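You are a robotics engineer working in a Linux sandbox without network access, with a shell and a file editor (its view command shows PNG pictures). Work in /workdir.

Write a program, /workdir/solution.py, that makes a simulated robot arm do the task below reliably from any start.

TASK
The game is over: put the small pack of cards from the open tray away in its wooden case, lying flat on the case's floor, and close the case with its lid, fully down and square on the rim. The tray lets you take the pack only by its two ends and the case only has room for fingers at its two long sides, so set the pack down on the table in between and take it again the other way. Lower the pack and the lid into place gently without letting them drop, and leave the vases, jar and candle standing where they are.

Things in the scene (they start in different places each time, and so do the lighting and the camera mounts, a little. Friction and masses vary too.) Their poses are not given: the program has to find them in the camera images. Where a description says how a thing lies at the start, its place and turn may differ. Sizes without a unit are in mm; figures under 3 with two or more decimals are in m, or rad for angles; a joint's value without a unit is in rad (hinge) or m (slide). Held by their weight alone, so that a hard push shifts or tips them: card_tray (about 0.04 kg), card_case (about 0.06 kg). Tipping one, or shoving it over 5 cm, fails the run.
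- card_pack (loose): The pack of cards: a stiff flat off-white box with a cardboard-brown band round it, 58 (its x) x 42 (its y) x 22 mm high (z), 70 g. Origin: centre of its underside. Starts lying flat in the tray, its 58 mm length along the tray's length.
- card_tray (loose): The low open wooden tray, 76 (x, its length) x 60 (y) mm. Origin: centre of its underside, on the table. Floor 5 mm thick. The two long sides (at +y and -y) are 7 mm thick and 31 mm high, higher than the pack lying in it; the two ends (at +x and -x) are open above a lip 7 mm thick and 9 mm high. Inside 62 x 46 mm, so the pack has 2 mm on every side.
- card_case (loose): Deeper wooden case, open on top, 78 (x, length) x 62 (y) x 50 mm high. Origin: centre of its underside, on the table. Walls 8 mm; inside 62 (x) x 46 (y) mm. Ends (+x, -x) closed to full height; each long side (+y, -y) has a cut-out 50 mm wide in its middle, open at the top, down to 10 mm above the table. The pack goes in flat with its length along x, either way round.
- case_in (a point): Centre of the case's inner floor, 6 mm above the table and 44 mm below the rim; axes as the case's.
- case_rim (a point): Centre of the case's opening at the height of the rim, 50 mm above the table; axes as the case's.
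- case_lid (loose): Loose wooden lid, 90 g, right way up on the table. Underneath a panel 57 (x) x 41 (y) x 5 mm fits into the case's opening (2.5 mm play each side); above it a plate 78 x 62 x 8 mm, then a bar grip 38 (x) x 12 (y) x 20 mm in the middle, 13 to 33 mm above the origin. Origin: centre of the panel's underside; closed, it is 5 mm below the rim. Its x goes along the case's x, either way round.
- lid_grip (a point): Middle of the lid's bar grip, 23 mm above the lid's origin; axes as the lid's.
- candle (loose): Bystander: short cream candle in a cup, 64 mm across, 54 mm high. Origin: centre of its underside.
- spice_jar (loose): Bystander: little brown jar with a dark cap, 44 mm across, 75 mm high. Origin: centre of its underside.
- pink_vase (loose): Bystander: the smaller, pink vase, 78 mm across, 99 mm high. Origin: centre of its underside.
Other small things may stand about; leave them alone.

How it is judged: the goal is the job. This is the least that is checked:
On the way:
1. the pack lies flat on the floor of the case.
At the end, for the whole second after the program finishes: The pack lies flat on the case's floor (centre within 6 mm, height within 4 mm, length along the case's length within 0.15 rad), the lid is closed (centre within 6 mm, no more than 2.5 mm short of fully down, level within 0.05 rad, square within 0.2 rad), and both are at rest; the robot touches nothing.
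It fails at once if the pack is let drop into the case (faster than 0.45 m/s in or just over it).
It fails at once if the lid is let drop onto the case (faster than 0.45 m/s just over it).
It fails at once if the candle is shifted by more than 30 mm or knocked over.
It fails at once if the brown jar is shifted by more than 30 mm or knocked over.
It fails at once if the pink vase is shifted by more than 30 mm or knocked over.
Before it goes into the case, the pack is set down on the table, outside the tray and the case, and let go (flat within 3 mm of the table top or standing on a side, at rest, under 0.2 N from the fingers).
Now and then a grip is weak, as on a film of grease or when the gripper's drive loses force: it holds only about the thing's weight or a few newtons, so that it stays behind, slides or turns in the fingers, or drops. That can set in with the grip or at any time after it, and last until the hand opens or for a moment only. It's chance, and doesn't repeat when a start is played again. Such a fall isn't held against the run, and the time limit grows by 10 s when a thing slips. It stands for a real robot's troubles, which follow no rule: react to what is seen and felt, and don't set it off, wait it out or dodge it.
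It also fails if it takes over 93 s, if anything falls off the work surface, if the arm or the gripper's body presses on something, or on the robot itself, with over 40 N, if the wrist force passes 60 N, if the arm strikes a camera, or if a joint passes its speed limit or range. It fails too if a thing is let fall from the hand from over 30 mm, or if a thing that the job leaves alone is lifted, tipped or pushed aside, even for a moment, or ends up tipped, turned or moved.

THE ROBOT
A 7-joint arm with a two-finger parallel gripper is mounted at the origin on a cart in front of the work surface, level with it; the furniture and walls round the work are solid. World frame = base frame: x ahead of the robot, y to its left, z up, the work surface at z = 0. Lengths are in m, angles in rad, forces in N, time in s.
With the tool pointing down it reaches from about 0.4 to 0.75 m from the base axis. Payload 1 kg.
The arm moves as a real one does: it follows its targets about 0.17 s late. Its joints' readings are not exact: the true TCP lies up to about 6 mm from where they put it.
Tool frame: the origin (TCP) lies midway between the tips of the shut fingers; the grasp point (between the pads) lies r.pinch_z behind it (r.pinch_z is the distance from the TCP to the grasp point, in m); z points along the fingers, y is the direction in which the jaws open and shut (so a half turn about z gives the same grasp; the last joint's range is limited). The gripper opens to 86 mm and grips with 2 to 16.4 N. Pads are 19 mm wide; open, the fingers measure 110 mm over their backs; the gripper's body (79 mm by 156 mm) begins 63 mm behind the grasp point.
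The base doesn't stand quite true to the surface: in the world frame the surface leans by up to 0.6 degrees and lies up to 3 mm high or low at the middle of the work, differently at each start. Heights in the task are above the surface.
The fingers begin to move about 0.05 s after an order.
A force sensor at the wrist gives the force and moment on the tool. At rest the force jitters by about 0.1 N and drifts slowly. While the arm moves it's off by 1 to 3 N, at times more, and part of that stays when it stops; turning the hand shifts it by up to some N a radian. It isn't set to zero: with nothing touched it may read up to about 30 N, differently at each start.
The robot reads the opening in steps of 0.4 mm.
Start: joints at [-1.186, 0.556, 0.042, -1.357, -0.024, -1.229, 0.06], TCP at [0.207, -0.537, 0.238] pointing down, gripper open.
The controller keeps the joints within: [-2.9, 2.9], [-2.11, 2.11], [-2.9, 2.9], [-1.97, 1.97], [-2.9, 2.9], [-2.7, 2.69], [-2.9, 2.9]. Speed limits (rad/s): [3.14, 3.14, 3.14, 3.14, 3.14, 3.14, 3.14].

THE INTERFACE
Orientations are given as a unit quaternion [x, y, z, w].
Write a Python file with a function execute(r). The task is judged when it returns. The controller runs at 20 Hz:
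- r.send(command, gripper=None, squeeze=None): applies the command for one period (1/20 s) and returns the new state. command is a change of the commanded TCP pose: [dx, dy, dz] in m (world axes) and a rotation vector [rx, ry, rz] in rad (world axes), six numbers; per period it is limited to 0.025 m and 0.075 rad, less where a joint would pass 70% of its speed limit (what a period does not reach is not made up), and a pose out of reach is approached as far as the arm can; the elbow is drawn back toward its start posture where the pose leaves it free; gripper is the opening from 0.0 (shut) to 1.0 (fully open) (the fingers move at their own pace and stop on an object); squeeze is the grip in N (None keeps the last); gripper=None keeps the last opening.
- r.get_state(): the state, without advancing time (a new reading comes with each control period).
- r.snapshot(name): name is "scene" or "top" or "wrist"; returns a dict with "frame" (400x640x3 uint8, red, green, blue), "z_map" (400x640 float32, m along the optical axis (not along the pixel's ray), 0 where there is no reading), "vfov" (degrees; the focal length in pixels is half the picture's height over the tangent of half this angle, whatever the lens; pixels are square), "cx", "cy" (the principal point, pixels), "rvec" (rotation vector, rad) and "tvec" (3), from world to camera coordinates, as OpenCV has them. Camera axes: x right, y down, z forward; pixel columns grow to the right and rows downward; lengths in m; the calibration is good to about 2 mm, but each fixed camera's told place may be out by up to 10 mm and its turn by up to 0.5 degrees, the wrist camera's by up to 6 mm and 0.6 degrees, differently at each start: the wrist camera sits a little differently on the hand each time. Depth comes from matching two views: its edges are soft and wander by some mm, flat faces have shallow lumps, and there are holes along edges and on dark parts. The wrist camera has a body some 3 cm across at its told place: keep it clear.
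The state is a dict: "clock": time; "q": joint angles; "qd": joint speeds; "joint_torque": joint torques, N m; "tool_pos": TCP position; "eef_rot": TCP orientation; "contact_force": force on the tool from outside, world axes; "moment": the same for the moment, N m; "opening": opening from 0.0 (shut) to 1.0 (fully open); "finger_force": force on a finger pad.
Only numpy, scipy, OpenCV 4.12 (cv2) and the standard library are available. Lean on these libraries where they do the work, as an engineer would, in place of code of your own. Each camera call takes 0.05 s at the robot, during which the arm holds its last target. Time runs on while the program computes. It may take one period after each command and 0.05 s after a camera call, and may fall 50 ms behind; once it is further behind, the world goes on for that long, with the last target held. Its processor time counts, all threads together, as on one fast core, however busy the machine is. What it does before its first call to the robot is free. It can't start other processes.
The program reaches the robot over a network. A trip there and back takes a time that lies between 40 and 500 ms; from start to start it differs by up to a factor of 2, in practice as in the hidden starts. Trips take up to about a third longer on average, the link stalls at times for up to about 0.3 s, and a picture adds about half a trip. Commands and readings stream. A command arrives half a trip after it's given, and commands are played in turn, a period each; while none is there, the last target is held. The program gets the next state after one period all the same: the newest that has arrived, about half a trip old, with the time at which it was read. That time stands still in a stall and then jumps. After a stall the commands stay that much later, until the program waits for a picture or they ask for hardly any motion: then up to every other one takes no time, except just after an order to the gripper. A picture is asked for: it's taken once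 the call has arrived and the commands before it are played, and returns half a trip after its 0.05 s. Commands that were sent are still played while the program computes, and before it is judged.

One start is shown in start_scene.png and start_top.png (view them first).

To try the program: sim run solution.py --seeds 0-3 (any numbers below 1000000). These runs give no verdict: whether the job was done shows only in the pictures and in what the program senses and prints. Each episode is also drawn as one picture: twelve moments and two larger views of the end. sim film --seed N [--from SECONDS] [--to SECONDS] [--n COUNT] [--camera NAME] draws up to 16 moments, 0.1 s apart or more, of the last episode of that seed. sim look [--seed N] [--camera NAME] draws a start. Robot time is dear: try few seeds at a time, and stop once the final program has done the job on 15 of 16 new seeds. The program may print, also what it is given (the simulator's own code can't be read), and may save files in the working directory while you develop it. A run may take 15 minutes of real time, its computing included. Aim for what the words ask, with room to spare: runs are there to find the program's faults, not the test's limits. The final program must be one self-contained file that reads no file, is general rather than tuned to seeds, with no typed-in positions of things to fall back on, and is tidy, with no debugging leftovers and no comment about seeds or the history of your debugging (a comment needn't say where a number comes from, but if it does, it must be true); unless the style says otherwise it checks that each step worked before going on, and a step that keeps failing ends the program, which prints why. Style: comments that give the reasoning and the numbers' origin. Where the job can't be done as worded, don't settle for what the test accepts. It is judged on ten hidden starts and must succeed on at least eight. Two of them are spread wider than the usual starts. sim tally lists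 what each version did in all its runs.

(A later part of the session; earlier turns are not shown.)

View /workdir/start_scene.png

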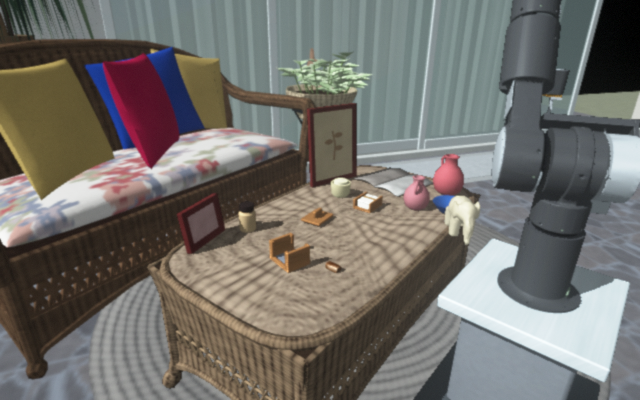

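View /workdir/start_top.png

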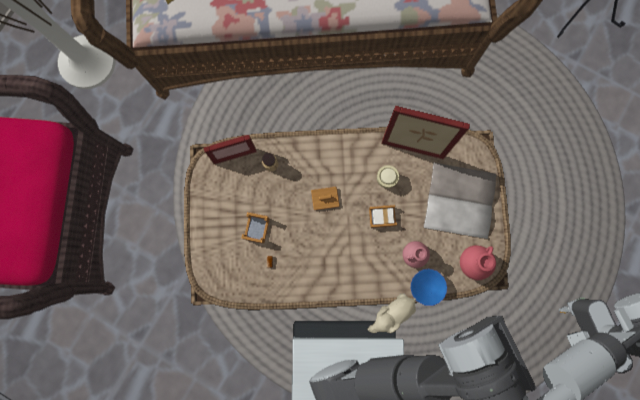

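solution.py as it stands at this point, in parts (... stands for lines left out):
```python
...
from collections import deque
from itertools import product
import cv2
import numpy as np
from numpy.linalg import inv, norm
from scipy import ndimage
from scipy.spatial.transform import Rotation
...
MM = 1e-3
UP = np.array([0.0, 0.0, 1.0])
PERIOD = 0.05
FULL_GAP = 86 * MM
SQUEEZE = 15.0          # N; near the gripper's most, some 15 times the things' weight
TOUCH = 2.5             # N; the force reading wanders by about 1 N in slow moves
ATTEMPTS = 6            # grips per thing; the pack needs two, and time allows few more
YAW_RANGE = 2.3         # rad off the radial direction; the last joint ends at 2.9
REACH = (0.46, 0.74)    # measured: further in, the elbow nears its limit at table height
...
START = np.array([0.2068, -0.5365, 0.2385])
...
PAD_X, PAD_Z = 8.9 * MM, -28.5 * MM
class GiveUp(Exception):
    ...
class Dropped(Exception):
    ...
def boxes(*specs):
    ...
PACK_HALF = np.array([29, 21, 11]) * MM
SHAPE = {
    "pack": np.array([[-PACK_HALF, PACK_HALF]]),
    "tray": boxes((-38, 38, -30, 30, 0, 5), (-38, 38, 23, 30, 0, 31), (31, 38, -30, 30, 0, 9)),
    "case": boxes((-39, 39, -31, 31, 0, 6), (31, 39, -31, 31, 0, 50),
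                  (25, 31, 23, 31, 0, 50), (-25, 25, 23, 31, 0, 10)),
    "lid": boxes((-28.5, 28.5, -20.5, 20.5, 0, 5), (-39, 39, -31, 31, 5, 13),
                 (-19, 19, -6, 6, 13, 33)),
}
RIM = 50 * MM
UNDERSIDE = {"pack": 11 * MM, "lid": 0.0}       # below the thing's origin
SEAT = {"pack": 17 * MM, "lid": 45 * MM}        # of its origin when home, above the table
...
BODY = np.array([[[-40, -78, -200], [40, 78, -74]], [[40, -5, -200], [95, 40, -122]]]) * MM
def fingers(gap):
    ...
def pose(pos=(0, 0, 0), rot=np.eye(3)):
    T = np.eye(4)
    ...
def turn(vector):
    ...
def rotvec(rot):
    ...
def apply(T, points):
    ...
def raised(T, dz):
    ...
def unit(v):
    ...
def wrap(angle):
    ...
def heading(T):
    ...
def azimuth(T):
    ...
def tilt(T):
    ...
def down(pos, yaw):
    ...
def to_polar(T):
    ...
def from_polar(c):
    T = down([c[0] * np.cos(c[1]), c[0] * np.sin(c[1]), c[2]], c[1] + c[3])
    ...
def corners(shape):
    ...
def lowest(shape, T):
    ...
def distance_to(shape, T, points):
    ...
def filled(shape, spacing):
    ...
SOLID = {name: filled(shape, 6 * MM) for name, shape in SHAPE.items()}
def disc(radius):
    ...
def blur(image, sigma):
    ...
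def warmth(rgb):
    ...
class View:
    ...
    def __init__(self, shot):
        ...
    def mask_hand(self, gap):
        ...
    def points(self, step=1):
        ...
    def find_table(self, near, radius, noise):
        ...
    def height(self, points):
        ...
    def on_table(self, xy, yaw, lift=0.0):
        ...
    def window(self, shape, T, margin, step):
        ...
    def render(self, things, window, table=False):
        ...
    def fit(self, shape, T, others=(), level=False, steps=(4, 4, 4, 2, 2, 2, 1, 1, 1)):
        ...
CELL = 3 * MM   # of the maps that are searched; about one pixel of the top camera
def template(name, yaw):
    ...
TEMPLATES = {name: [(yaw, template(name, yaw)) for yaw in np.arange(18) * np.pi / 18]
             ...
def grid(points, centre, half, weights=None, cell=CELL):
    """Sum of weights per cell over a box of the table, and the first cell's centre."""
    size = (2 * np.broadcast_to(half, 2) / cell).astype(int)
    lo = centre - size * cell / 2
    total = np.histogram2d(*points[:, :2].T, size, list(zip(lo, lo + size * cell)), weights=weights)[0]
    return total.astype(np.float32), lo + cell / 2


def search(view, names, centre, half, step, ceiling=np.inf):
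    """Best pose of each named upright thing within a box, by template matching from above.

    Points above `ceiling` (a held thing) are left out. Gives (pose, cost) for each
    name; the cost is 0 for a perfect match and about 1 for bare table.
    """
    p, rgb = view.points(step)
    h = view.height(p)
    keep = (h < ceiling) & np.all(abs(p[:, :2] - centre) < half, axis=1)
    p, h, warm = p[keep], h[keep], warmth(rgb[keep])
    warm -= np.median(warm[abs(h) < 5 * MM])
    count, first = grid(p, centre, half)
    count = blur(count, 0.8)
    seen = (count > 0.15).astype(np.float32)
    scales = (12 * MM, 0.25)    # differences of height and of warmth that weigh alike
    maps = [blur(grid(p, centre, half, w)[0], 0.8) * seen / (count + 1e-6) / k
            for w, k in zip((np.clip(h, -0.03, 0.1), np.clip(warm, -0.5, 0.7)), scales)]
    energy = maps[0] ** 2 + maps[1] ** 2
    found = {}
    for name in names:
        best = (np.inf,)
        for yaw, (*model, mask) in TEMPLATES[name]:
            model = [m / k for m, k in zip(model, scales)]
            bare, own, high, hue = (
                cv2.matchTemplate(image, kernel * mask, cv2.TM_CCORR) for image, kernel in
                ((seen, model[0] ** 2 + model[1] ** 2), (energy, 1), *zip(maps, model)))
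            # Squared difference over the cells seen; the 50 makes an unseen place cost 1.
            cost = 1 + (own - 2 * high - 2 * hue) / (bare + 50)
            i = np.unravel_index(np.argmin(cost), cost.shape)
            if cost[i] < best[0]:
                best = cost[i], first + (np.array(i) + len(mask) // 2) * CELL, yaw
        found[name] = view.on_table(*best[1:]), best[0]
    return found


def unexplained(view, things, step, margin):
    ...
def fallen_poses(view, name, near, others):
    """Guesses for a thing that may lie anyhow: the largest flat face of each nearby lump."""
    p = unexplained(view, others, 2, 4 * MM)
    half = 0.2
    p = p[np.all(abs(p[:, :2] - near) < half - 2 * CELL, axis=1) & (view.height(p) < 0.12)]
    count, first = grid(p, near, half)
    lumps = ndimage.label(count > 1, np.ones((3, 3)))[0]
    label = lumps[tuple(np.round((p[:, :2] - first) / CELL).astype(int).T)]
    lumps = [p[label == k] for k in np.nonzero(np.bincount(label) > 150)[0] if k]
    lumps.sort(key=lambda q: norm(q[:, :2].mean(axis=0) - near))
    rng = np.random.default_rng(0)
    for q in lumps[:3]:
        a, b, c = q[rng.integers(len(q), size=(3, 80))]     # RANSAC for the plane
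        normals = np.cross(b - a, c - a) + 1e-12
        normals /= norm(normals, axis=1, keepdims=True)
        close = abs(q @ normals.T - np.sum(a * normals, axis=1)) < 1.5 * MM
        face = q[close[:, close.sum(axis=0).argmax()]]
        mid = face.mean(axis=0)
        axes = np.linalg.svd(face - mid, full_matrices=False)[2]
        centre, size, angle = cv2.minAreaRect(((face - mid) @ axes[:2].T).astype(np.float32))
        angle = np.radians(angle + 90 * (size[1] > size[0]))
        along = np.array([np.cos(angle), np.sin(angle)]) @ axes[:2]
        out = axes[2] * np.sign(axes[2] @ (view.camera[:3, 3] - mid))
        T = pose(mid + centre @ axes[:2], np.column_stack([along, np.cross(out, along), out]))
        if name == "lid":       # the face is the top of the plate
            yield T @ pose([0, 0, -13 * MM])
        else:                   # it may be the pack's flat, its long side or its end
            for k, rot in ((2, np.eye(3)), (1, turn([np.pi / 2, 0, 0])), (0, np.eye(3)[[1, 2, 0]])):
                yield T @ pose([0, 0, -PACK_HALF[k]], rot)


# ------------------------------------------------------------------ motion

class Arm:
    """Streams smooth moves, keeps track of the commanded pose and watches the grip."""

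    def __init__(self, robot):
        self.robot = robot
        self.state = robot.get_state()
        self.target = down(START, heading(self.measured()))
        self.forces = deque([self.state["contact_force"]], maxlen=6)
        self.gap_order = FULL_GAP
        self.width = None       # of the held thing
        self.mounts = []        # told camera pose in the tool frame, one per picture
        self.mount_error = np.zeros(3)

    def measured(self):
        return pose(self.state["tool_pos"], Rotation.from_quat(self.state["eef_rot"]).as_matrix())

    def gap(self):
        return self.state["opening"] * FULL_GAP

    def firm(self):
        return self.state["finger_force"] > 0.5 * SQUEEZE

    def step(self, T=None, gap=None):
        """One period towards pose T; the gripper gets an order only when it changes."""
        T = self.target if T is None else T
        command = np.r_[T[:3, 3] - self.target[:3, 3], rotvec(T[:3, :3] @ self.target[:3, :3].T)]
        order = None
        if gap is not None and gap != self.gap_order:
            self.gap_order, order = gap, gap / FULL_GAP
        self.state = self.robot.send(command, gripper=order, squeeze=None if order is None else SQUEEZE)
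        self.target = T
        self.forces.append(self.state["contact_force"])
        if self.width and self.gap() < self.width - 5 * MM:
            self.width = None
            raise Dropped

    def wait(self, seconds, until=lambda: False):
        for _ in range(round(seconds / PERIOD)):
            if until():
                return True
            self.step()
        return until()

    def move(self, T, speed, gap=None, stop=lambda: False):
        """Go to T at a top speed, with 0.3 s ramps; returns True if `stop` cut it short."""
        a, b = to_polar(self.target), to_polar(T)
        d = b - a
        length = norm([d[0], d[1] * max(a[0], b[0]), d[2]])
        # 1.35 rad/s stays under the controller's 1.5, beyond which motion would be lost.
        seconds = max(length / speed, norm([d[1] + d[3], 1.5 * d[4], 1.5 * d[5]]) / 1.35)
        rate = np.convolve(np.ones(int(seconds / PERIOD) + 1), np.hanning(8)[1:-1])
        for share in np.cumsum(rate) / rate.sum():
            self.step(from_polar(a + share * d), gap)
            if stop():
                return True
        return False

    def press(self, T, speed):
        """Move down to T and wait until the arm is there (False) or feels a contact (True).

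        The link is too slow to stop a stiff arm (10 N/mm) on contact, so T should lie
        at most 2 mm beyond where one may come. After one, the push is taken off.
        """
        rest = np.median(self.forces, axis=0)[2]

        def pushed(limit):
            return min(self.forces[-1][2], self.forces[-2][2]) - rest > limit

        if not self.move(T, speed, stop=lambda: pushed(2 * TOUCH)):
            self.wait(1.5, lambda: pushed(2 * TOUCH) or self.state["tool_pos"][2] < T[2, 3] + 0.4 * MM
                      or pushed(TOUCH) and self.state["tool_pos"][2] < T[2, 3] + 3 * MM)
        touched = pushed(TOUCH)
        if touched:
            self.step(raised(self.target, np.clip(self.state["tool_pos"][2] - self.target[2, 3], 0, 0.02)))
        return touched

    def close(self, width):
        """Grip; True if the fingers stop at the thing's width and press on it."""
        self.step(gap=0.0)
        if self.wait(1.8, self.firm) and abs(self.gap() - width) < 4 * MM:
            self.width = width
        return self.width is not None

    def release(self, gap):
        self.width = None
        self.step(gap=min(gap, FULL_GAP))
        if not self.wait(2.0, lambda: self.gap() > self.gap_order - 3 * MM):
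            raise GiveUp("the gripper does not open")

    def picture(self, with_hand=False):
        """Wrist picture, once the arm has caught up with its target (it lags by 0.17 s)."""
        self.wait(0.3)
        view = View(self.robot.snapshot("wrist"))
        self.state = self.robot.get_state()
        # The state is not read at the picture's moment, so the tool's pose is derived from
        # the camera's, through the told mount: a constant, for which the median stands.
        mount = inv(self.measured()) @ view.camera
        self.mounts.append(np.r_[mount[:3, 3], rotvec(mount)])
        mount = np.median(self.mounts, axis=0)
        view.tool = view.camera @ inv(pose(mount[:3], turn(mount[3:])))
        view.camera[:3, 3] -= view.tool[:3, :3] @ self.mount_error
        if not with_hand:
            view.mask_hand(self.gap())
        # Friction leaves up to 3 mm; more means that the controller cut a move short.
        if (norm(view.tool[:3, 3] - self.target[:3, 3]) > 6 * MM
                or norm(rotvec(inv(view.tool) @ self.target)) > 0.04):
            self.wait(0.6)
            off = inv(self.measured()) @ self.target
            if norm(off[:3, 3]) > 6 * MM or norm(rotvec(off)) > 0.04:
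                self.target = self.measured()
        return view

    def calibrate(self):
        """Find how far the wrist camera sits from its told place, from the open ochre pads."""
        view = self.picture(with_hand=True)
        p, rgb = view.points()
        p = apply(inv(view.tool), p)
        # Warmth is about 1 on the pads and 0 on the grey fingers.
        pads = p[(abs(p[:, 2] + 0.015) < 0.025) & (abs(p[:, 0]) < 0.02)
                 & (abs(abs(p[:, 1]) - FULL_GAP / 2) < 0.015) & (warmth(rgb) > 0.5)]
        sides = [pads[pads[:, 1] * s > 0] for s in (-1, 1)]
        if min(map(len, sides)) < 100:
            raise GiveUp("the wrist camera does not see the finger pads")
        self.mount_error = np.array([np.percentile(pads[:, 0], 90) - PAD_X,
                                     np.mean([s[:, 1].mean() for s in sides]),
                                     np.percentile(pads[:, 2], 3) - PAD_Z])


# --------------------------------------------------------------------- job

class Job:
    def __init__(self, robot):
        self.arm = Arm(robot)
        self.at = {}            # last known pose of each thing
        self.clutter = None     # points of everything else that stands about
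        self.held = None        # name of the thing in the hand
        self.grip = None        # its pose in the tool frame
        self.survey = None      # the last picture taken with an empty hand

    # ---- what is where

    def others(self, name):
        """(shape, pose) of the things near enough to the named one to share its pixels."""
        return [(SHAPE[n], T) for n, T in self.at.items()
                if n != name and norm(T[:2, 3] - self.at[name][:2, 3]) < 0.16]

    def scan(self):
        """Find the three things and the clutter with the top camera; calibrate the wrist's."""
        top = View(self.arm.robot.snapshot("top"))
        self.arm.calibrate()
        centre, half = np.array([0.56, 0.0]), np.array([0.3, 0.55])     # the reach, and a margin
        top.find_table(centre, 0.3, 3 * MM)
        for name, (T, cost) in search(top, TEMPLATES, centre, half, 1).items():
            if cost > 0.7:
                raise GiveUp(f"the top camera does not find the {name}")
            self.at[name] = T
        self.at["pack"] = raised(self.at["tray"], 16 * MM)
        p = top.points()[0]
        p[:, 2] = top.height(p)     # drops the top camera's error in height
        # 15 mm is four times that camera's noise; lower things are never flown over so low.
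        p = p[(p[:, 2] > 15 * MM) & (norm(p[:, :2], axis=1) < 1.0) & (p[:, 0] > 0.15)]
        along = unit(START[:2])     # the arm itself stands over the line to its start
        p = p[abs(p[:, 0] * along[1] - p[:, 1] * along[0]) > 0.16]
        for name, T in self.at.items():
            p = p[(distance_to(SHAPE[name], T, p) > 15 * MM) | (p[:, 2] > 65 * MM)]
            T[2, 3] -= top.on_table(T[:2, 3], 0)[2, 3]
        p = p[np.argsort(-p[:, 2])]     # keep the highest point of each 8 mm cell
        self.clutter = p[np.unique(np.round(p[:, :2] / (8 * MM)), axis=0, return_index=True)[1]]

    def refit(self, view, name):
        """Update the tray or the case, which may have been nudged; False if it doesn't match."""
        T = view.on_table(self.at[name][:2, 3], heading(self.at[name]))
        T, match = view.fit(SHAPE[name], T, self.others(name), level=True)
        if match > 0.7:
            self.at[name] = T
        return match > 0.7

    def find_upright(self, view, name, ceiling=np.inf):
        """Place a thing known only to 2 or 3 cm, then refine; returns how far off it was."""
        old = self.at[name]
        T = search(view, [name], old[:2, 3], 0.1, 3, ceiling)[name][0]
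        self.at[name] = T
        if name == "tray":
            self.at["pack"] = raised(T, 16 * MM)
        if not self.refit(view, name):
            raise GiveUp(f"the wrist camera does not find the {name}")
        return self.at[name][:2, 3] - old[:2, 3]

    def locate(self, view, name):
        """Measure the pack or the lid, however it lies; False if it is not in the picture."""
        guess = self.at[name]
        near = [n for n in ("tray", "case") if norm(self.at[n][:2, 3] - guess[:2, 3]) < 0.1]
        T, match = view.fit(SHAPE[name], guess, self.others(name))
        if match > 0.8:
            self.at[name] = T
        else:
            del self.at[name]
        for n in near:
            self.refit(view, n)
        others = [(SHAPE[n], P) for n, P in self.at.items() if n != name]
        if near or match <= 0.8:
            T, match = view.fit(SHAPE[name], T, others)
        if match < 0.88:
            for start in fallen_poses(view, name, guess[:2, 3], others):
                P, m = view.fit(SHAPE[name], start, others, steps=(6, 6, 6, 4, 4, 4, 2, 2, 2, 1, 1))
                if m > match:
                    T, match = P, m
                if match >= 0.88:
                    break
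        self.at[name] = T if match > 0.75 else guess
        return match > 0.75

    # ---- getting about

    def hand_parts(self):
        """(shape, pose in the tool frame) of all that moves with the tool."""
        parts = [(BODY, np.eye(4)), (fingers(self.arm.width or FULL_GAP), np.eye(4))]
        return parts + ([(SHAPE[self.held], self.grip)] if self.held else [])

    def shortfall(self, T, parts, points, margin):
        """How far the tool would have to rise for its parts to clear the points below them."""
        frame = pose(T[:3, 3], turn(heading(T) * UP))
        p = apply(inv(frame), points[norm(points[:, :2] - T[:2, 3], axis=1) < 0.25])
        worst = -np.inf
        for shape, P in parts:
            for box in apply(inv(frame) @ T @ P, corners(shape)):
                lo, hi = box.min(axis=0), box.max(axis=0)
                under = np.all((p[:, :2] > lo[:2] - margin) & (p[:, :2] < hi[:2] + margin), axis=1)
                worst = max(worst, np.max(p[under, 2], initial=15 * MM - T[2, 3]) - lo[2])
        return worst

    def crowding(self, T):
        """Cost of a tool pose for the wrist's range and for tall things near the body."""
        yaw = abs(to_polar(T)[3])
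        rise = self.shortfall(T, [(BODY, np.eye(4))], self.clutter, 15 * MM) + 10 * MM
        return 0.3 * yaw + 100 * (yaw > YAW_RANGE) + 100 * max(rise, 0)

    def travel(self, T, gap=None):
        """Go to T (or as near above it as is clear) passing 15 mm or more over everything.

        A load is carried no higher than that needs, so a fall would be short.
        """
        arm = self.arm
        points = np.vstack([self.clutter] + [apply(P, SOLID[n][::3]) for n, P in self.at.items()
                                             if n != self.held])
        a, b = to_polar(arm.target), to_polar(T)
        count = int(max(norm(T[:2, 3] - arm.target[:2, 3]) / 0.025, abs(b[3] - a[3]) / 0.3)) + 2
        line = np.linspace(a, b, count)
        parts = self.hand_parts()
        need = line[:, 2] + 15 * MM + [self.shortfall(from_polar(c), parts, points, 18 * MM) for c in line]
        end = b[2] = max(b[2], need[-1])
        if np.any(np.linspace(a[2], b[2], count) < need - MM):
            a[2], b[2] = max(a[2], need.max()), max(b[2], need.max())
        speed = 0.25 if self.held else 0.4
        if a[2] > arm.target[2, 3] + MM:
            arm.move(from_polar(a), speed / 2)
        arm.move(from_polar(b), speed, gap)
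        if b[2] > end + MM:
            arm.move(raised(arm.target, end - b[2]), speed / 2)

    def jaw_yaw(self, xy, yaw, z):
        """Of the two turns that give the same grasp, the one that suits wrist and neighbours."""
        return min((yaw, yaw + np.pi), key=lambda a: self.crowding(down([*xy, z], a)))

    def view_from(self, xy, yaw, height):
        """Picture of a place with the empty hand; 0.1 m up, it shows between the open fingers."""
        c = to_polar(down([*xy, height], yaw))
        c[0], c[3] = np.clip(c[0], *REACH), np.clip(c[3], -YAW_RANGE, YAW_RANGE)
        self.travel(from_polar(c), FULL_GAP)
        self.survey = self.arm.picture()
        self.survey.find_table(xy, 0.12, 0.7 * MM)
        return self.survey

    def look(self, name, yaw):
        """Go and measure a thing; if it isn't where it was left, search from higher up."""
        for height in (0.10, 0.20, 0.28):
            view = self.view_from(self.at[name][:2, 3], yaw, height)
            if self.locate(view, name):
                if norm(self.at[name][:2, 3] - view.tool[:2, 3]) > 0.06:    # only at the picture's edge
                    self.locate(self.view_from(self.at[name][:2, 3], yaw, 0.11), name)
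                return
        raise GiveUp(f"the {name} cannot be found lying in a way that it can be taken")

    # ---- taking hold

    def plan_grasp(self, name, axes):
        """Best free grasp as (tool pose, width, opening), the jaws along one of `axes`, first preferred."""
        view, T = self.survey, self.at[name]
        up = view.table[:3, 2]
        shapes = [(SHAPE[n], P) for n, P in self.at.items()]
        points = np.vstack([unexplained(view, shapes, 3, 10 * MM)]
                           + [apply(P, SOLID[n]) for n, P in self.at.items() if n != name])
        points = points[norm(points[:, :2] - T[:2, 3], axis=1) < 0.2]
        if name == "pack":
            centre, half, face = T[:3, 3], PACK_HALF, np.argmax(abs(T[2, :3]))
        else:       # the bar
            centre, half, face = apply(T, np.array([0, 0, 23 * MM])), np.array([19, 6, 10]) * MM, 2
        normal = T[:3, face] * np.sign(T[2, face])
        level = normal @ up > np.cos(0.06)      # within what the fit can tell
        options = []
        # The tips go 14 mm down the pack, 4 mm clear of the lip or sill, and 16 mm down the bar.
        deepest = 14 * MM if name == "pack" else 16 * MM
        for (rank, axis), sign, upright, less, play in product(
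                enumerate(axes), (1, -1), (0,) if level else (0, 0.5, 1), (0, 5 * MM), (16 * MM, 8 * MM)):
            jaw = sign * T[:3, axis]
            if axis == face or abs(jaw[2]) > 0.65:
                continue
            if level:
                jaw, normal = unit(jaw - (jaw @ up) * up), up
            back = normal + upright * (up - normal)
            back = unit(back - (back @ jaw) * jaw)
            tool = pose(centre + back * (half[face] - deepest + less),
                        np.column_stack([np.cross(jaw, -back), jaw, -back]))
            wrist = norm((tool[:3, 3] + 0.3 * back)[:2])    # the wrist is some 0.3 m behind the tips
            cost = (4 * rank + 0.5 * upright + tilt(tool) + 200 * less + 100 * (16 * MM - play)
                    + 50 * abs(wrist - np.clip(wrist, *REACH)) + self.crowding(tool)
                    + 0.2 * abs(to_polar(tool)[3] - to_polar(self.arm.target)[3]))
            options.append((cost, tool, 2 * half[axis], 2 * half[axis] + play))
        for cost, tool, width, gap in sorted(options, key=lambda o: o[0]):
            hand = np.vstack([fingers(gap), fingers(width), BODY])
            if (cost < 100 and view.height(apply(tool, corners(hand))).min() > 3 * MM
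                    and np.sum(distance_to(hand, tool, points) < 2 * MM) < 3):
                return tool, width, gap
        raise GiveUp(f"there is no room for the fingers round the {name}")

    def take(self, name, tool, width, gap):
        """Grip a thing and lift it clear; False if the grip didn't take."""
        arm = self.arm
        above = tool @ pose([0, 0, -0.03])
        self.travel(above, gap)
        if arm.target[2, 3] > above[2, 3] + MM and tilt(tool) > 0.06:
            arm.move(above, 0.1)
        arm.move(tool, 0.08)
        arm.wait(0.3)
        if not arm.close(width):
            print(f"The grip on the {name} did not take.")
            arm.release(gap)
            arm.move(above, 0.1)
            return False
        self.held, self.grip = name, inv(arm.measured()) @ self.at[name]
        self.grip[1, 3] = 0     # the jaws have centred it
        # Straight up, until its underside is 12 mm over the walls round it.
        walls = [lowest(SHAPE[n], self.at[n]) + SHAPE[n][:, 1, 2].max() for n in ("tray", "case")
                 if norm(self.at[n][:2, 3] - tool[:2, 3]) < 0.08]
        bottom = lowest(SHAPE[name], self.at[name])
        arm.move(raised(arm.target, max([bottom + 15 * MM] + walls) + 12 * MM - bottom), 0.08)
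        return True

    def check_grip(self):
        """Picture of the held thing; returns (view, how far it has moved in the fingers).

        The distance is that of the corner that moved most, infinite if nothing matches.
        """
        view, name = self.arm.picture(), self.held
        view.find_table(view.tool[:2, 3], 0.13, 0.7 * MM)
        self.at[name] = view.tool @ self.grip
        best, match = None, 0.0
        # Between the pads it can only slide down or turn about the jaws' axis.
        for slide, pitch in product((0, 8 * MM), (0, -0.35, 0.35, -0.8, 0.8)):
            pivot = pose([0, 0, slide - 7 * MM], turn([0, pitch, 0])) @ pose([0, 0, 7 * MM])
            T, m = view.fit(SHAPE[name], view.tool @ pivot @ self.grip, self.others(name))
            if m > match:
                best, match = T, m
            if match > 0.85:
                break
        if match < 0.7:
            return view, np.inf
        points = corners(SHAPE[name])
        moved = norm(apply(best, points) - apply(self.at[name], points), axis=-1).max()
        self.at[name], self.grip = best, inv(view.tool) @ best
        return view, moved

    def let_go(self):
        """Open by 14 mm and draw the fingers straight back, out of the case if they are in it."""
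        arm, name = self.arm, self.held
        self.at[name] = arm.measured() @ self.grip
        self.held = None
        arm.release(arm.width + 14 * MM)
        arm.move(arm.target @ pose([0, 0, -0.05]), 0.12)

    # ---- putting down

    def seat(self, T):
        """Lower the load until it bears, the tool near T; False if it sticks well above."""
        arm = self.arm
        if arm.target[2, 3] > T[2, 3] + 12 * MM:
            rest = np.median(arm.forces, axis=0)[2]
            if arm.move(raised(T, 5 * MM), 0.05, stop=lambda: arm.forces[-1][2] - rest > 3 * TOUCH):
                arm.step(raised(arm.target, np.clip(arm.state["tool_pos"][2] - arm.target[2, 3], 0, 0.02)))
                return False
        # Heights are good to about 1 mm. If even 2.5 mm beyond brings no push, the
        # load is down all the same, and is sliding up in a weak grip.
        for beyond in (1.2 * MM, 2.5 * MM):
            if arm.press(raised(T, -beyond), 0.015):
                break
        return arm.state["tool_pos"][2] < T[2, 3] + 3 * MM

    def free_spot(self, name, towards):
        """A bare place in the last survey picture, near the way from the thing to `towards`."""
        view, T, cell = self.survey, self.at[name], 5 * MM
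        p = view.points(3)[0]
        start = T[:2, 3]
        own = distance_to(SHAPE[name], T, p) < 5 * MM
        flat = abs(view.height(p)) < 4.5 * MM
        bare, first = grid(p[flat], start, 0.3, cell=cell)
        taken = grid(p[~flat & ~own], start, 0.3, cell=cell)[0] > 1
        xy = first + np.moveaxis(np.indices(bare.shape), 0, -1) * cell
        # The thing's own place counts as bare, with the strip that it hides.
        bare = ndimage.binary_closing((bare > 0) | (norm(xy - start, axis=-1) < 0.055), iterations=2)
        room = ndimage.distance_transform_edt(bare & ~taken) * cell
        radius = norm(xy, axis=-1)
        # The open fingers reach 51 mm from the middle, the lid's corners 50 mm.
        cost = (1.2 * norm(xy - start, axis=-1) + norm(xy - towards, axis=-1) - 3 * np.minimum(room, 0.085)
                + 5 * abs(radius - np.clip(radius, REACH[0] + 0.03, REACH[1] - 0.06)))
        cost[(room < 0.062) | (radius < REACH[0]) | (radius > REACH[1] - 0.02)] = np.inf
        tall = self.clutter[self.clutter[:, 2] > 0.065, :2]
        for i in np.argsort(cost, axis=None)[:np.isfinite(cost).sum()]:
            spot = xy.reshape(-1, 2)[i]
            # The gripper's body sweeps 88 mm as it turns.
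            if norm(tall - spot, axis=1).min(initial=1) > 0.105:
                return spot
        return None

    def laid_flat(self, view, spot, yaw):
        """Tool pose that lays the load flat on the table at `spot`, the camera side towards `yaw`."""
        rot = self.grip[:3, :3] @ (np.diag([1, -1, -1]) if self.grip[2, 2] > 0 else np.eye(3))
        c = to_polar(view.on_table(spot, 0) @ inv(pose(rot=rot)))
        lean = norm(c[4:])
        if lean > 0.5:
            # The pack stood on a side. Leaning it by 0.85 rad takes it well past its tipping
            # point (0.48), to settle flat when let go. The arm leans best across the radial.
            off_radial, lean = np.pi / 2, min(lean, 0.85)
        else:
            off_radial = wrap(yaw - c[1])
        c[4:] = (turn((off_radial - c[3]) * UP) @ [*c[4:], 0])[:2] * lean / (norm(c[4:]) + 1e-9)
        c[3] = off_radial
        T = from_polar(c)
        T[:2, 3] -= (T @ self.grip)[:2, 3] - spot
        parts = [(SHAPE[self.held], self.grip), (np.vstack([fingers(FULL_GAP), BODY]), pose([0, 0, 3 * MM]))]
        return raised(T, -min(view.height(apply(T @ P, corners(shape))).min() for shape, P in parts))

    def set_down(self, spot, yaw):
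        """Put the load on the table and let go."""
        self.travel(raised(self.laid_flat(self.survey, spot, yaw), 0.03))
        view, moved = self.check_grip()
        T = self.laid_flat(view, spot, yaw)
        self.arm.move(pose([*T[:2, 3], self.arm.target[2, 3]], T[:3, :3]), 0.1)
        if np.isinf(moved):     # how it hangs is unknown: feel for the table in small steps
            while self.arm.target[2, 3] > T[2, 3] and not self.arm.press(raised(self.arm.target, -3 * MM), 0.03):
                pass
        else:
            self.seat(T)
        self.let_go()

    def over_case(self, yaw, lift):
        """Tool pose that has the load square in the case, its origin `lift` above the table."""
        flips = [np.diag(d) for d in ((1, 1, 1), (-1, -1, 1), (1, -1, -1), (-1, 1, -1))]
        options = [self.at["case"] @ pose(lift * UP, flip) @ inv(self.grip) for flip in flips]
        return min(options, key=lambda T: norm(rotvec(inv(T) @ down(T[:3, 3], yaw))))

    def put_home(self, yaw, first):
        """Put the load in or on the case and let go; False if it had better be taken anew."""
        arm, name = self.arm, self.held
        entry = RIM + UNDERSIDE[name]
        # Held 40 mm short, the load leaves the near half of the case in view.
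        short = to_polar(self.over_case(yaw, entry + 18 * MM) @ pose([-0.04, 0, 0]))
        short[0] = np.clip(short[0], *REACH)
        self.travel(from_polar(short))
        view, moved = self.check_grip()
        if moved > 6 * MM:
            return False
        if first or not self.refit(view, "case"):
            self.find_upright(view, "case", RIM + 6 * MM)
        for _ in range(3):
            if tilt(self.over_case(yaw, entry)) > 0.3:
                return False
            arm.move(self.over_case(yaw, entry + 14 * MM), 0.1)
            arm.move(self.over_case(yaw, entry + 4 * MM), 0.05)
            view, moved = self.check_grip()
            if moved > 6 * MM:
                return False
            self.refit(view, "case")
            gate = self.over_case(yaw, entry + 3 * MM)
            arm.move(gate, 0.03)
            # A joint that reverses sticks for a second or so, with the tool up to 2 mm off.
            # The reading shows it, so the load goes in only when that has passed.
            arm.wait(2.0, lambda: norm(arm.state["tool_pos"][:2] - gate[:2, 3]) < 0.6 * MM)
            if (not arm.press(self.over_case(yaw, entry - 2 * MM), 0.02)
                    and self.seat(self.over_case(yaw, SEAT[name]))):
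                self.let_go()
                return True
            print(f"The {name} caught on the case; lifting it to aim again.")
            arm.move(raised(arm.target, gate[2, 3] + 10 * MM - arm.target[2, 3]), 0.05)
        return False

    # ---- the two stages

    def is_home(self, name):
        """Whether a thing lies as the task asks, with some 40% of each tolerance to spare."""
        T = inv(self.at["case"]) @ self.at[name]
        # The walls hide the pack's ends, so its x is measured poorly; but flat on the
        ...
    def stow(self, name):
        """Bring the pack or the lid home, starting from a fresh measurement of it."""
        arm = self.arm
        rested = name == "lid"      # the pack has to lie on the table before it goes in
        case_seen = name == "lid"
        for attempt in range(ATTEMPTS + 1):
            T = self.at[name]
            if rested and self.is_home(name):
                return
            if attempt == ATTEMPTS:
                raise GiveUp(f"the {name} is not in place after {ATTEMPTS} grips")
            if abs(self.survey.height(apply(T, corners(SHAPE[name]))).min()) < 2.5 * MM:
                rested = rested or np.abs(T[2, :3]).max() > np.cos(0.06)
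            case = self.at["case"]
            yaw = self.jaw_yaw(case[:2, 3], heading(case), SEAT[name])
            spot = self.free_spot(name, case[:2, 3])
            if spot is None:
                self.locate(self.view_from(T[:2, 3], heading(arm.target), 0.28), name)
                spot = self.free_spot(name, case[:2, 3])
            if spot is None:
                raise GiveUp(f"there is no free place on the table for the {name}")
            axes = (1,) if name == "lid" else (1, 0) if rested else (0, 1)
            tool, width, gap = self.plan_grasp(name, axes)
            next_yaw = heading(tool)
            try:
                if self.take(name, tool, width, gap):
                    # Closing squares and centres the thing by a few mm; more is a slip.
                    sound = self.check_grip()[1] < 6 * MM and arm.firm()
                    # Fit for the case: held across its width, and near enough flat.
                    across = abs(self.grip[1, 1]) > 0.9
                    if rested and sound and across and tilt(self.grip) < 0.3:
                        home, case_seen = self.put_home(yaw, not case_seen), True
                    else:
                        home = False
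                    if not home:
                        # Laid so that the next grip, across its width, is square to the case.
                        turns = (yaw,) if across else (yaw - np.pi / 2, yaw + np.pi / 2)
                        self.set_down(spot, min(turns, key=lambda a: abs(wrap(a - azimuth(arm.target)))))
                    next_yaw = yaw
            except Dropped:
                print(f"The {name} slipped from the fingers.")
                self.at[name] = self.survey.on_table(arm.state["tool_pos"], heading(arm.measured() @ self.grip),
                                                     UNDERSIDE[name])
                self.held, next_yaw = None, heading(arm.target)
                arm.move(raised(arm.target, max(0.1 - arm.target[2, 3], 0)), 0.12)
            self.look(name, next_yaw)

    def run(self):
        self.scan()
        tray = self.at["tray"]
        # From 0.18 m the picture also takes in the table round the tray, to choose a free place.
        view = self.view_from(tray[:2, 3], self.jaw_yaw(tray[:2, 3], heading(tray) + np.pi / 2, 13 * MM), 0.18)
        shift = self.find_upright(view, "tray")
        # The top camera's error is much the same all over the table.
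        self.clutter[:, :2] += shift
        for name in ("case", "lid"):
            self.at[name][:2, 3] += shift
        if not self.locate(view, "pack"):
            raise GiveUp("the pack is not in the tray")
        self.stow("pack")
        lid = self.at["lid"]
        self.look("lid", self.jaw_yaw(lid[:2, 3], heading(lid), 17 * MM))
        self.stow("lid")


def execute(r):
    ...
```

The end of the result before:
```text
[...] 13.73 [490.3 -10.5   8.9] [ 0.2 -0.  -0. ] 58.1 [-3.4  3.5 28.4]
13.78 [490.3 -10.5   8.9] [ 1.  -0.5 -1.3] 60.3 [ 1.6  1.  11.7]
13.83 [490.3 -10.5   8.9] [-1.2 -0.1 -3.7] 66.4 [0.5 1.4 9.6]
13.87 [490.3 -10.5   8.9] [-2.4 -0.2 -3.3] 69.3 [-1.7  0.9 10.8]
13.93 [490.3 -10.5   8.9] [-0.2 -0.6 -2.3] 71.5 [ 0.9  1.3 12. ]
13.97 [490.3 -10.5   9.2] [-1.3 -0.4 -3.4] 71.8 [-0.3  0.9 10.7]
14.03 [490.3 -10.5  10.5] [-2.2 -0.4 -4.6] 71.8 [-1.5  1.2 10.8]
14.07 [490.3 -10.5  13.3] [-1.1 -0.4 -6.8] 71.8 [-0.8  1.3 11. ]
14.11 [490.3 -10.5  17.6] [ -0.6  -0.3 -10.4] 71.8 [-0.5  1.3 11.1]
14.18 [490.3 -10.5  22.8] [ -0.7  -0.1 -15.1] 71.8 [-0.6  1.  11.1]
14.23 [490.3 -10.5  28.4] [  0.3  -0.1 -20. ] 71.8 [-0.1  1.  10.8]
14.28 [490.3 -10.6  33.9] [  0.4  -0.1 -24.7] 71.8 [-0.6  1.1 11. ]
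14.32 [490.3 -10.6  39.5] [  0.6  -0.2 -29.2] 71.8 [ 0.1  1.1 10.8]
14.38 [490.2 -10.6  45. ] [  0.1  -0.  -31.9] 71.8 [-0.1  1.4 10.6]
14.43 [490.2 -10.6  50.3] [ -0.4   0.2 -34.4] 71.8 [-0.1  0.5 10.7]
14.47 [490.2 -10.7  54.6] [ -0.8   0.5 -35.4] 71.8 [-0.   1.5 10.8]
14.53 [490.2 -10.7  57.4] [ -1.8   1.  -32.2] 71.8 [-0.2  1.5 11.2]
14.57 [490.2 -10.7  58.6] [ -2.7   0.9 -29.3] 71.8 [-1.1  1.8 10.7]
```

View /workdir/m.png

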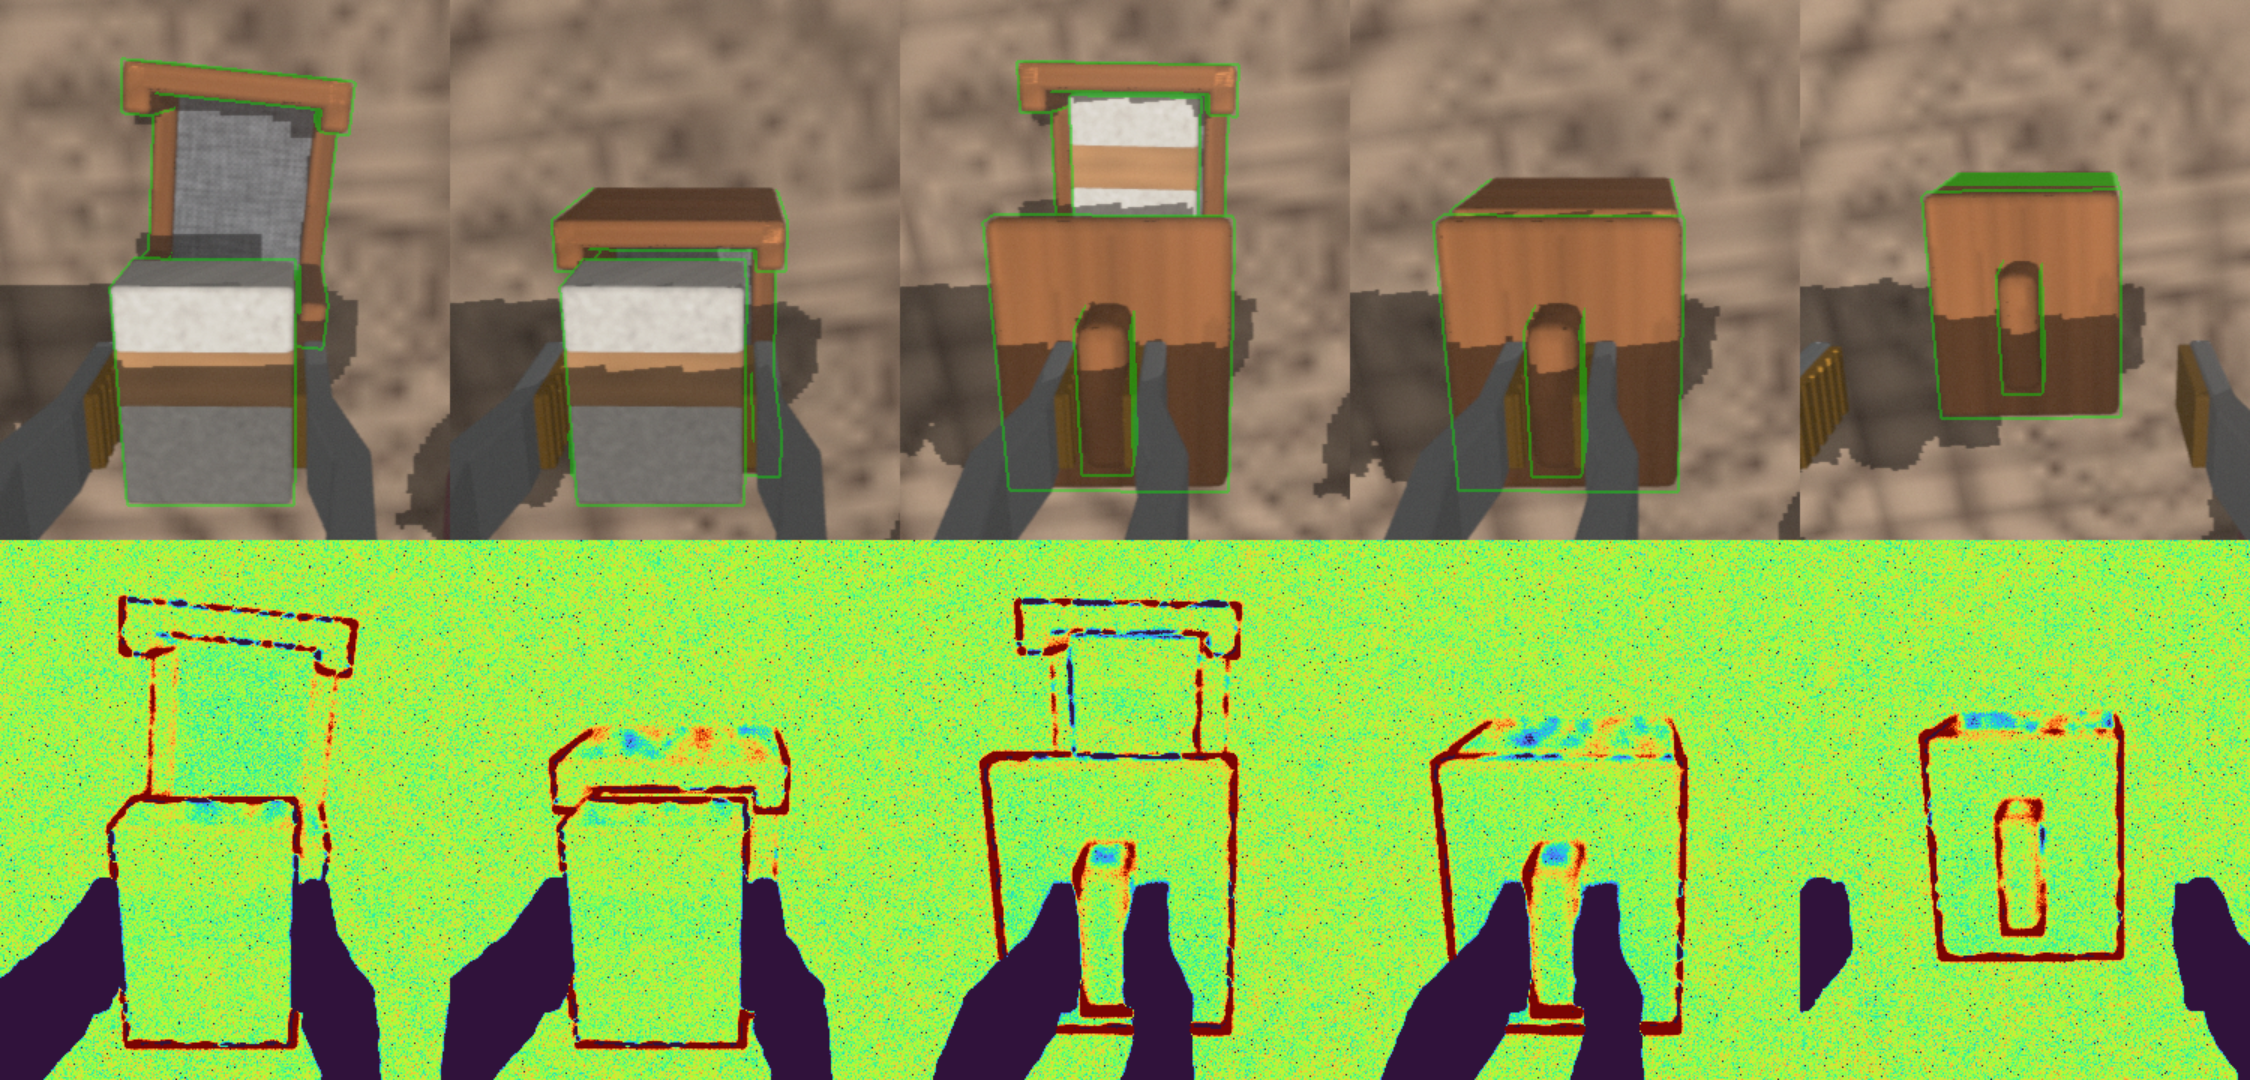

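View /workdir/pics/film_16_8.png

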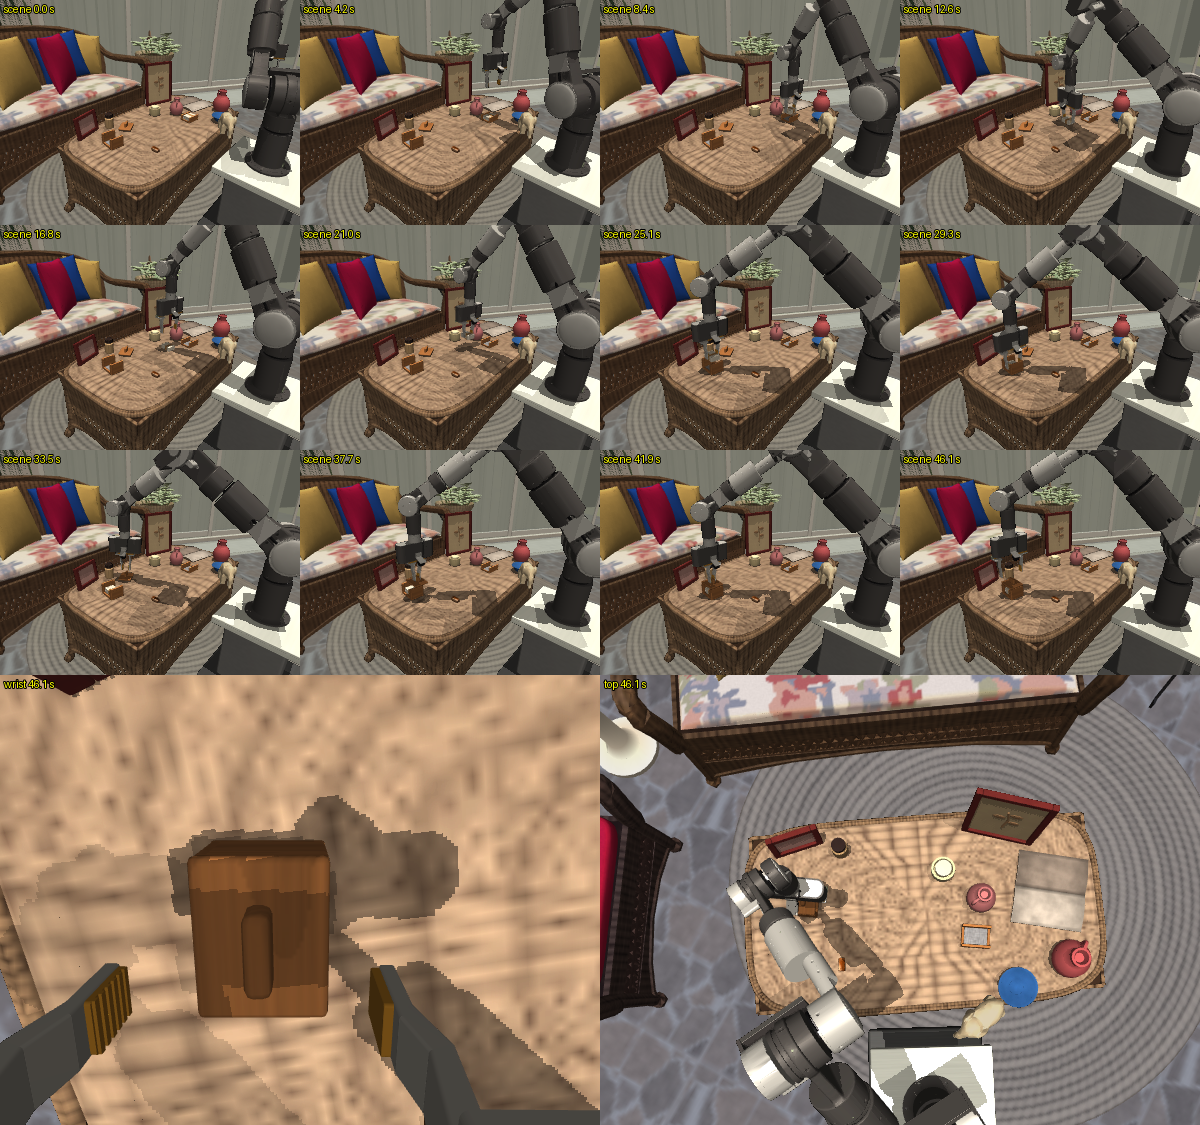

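```bash
cd /workdir; python3 - <<'E'
s=open('solution.py').read()
def sub(a,b,new):
    global s
    i=s.index(a); j=s.index(b,i); s=s[:i]+new+s[j:]
def rep(a,b):
    global s
    assert a in s,a
    s=s.replace(a,b)
sub("    def press(self","    def close(self",'''    def push(self, rest):
        """Upward force beyond a resting value; two readings must agree, as one may be a jolt."""
        return min(self.forces[-1][2], self.forces[-2][2]) - rest

    def ease(self):
        """Take the push off after a contact: the controller would go on building it up."""
        self.step(raised(self.target, max(self.state["tool_pos"][2] + 0.3 * MM - self.target[2, 3], 0)))

    def press(self, T, speed):
        """Move down to T and wait until the arm is there (False) or feels a contact (True).

        The link is too slow to stop this stiff arm (10 N/mm, measured) on contact, so T
        should lie only a little beyond where one may come.
        """
        rest = np.median(self.forces, axis=0)[2]
        if not self.move(T, speed, stop=lambda: self.push(rest) > TOUCH):
            self.wait(1.5, lambda: self.push(rest) > TOUCH or self.state["tool_pos"][2] < T[2, 3] + 0.3 * MM)
        touched = self.push(rest) > TOUCH
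        if touched:
            self.ease()
        return touched

    def align(self, T):
        """Go to T and wait until the readings put the tool within 0.6 mm of it, seen from above.

        A joint that reverses sticks for a second or so, with the tool up to 2 mm off.
        An error that outlasts that is an offset in the command, and is taken out.
        """
        for _ in range(2):
            self.move(T, 0.04)
            if self.wait(2.0, lambda: norm(self.state["tool_pos"][:2] - T[:2, 3]) < 0.6 * MM
                         and self.state["tool_pos"][2] < T[2, 3] + 2.5 * MM):
                return
            self.target = self.measured()
        self.move(T, 0.04)

''')
sub("    def find_upright","    # ---- getting about",'''    def find_upright(self, view, name):
        """Place a thing known only to 2 or 3 cm, then refine; returns how far off it was."""
        old = self.at[name]
        self.at[name] = search(view, [name], old[:2, 3], 0.1, 3)[name][0]
        if name == "tray":
            self.at["pack"] = raised(self.at["tray"], 16 * MM)
        if not self.refit(view, name):
            raise GiveUp(f"the wrist camera does not find the {name}")
        return self.at[name][:2, 3] - old[:2, 3]

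    def locate(self, view, name):
        """Measure the pack or the lid, however it lies; False if it is not in the picture.

        A true pose matches 0.93 or better; the bevelled edges account for the rest.
        """
        guess = self.at[name]
        near = [n for n, P in self.at.items() if n != name and norm(P[:2, 3] - guess[:2, 3]) < 0.13
                and n != "pack"]
        T, match = view.fit(SHAPE[name], guess, self.others(name))
        if match < 0.88:
            del self.at[name]
            for n in near:      # its fall may have moved them
                self.refit(view, n)
            others = [(SHAPE[n], P) for n, P in self.at.items()]
            for start in fallen_poses(view, name, guess[:2, 3], others):
                P, m = view.fit(SHAPE[name], start, others, steps=(6, 6, 6, 4, 4, 4, 2, 2, 2, 1, 1))
                if m > match:
                    T, match = P, m
                if match >= 0.88:
                    break
        self.at[name] = T if match > 0.6 else guess
        if near and match > 0.6:
            for n in near:
                self.refit(view, n)
            self.at[name], match = view.fit(SHAPE[name], T, self.others(name), steps=(2, 2, 1, 1))
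        return match > 0.78

''')
sub("    def seat(self","    def free_spot",'''    def seat(self, T):
        """Lower the load until it bears, the tool near T; False if it sticks well above."""
        arm = self.arm
        if arm.target[2, 3] > T[2, 3] + 8 * MM:
            rest = np.median(arm.forces, axis=0)[2]
            # In a faster move the force reading is off by up to 3 N, hence the higher bar.
            if arm.move(raised(T, 4 * MM), 0.05, stop=lambda: arm.push(rest) > 2.5 * TOUCH):
                arm.ease()
                return False
        # Heights are good to about 0.5 mm. If even 2 mm beyond brings no push, the
        # load is down all the same, and is sliding up in a weak grip.
        for beyond in (0.7 * MM, 1.4 * MM, 2.1 * MM):
            if arm.press(raised(T, -beyond), 0.015):
                break
        return arm.state["tool_pos"][2] < T[2, 3] + 3 * MM

''')
sub("    def put_home","    # ---- the two stages",'''    def put_home(self, yaw):
        """Put the load in or on the case and let go; False if it had better be taken anew."""
        arm, name = self.arm, self.held
        entry = RIM + UNDERSIDE[name]
        self.travel(self.over_case(yaw, entry + 15 * MM))
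        for _ in range(3):
            # From here the camera sees past the load to the case's near end wall.
            arm.move(self.over_case(yaw, entry + 11 * MM), 0.05)
            view, moved = self.check_grip()
            if np.isinf(moved) or not self.fit_for_case():
                return False
            if not self.refit(view, "case"):
                self.find_upright(view, "case")
            arm.align(self.over_case(yaw, entry + 3 * MM))
            # Just 1.5 mm into the opening first: a miss is then a light touch on the rim.
            if (not arm.press(self.over_case(yaw, entry - 1.5 * MM), 0.02)
                    and self.seat(self.over_case(yaw, SEAT[name]))):
                self.let_go()
                return True
            print(f"The {name} caught on the case; lifting it to aim again.")
            arm.move(raised(arm.target, self.over_case(yaw, entry + 11 * MM)[2, 3] - arm.target[2, 3]), 0.05)
        return False

    def fit_for_case(self):
        """Whether the load is held across its width, near enough flat, and not by its very top."""
        top = apply(self.grip, corners(SHAPE[self.held]))[..., 2].min()
        return abs(self.grip[1, 1]) > 0.9 and tilt(self.grip) < 0.3 and top < -4 * MM

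''')
rep('''        case_seen = name == "lid"
''','')
sub("                    # Fit for the case: held","                    next_yaw = yaw\n",'''                    if not (rested and sound and self.fit_for_case() and self.put_home(yaw)):
                        # Laid so that the next grip, across its width, is square to the case.
                        turns = (yaw,) if abs(self.grip[1, 1]) > 0.9 else (yaw - np.pi / 2, yaw + np.pi / 2)
                        self.set_down(spot, min(turns, key=lambda a: abs(wrap(a - azimuth(arm.target)))))
''')
sub("    def run(self)","        if not self.locate(view, \"pack\")",'''    def run(self):
        self.scan()
        case = self.at["case"]
        view = self.view_from(case[:2, 3], self.jaw_yaw(case[:2, 3], heading(case), 14 * MM), 0.14)
        shift = self.find_upright(view, "case")
        # The top camera's error is much the same all over the table.
        self.clutter[:, :2] += shift
        for name in ("tray", "pack", "lid"):
            self.at[name][:2, 3] += shift
        tray = self.at["tray"]
        # From 0.18 m the picture also takes in the table round the tray, to choose a free place.
        view = self.view_from(tray[:2, 3], self.jaw_yaw(tray[:2, 3], heading(tray) + np.pi / 2, 13 * MM), 0.18)
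        self.find_upright(view, "tray")
''')
rep("def search(view, names, centre, half, step, ceiling=np.inf):","def search(view, names, centre, half, step):")
rep('''    Points above `ceiling` (a held thing) are left out. Gives (pose, cost) for each
    name; the cost is 0 for a perfect match and about 1 for bare table.''','''    Gives (pose, cost) for each name; the cost is 0 for a perfect match, 1 for bare table.''')
rep("keep = (h < ceiling) & np.all(","keep = np.all(")
rep('''            if not self.refit(view, "case"):
                self.find_upright(view, "case")
''','''            if not self.refit(view, "case"):
                return False
''')
open('solution.py','w').write(s)
E
python3 - <<'E'
import pickle,glob,numpy as np
for f in glob.glob('/workdir/d/r_*.pkl'):
    R=pickle.load(open(f,'rb')); q=np.array([s['q'] for T,s in R['log']]); print(f[-9:],np.round(q.min(0),2),np.round(q.max(0),2))
E
```

```text
09129.pkl [-1.19  0.55 -0.35 -1.92 -0.33 -1.23 -1.2 ] [ 0.93  0.92  0.39 -1.27  0.3  -0.55  1.07]
06357.pkl [-1.19  0.38 -0.34 -1.93 -0.29 -1.23 -1.55] [ 0.59  0.94  0.32 -1.24  0.3  -0.52  0.7 ]
09101.pkl [-1.19  0.45 -0.3  -1.8  -0.26 -1.23 -1.4 ] [ 0.34  0.95  0.33 -1.24  0.26 -0.61  0.22]
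05577.pkl [-1.19  0.35 -0.34 -1.96 -0.2  -1.23 -1.07] [ 0.69  0.99  0.25 -1.13  0.3  -0.5   0.84]
08893.pkl [-1.19  0.49 -0.33 -1.87 -0.27 -1.23 -0.88] [ 0.53  0.98  0.28 -1.15  0.29 -0.59  0.84]
09810.pkl [-1.19  0.55 -0.24 -1.65 -0.27 -1.23 -0.99] [ 0.55  1.    0.29 -1.08  0.21 -0.7   0.92]
08289.pkl [-1.19  0.36 -0.43 -1.93 -0.22 -1.23 -1.37] [ 0.73  0.83  0.34 -1.37  0.42 -0.49  0.62]
08282.pkl [-1.19  0.34 -0.43 -1.94 -0.15 -1.23 -0.17] [ 0.6   0.94  0.2  -1.25  0.45 -0.5   1.54]
```

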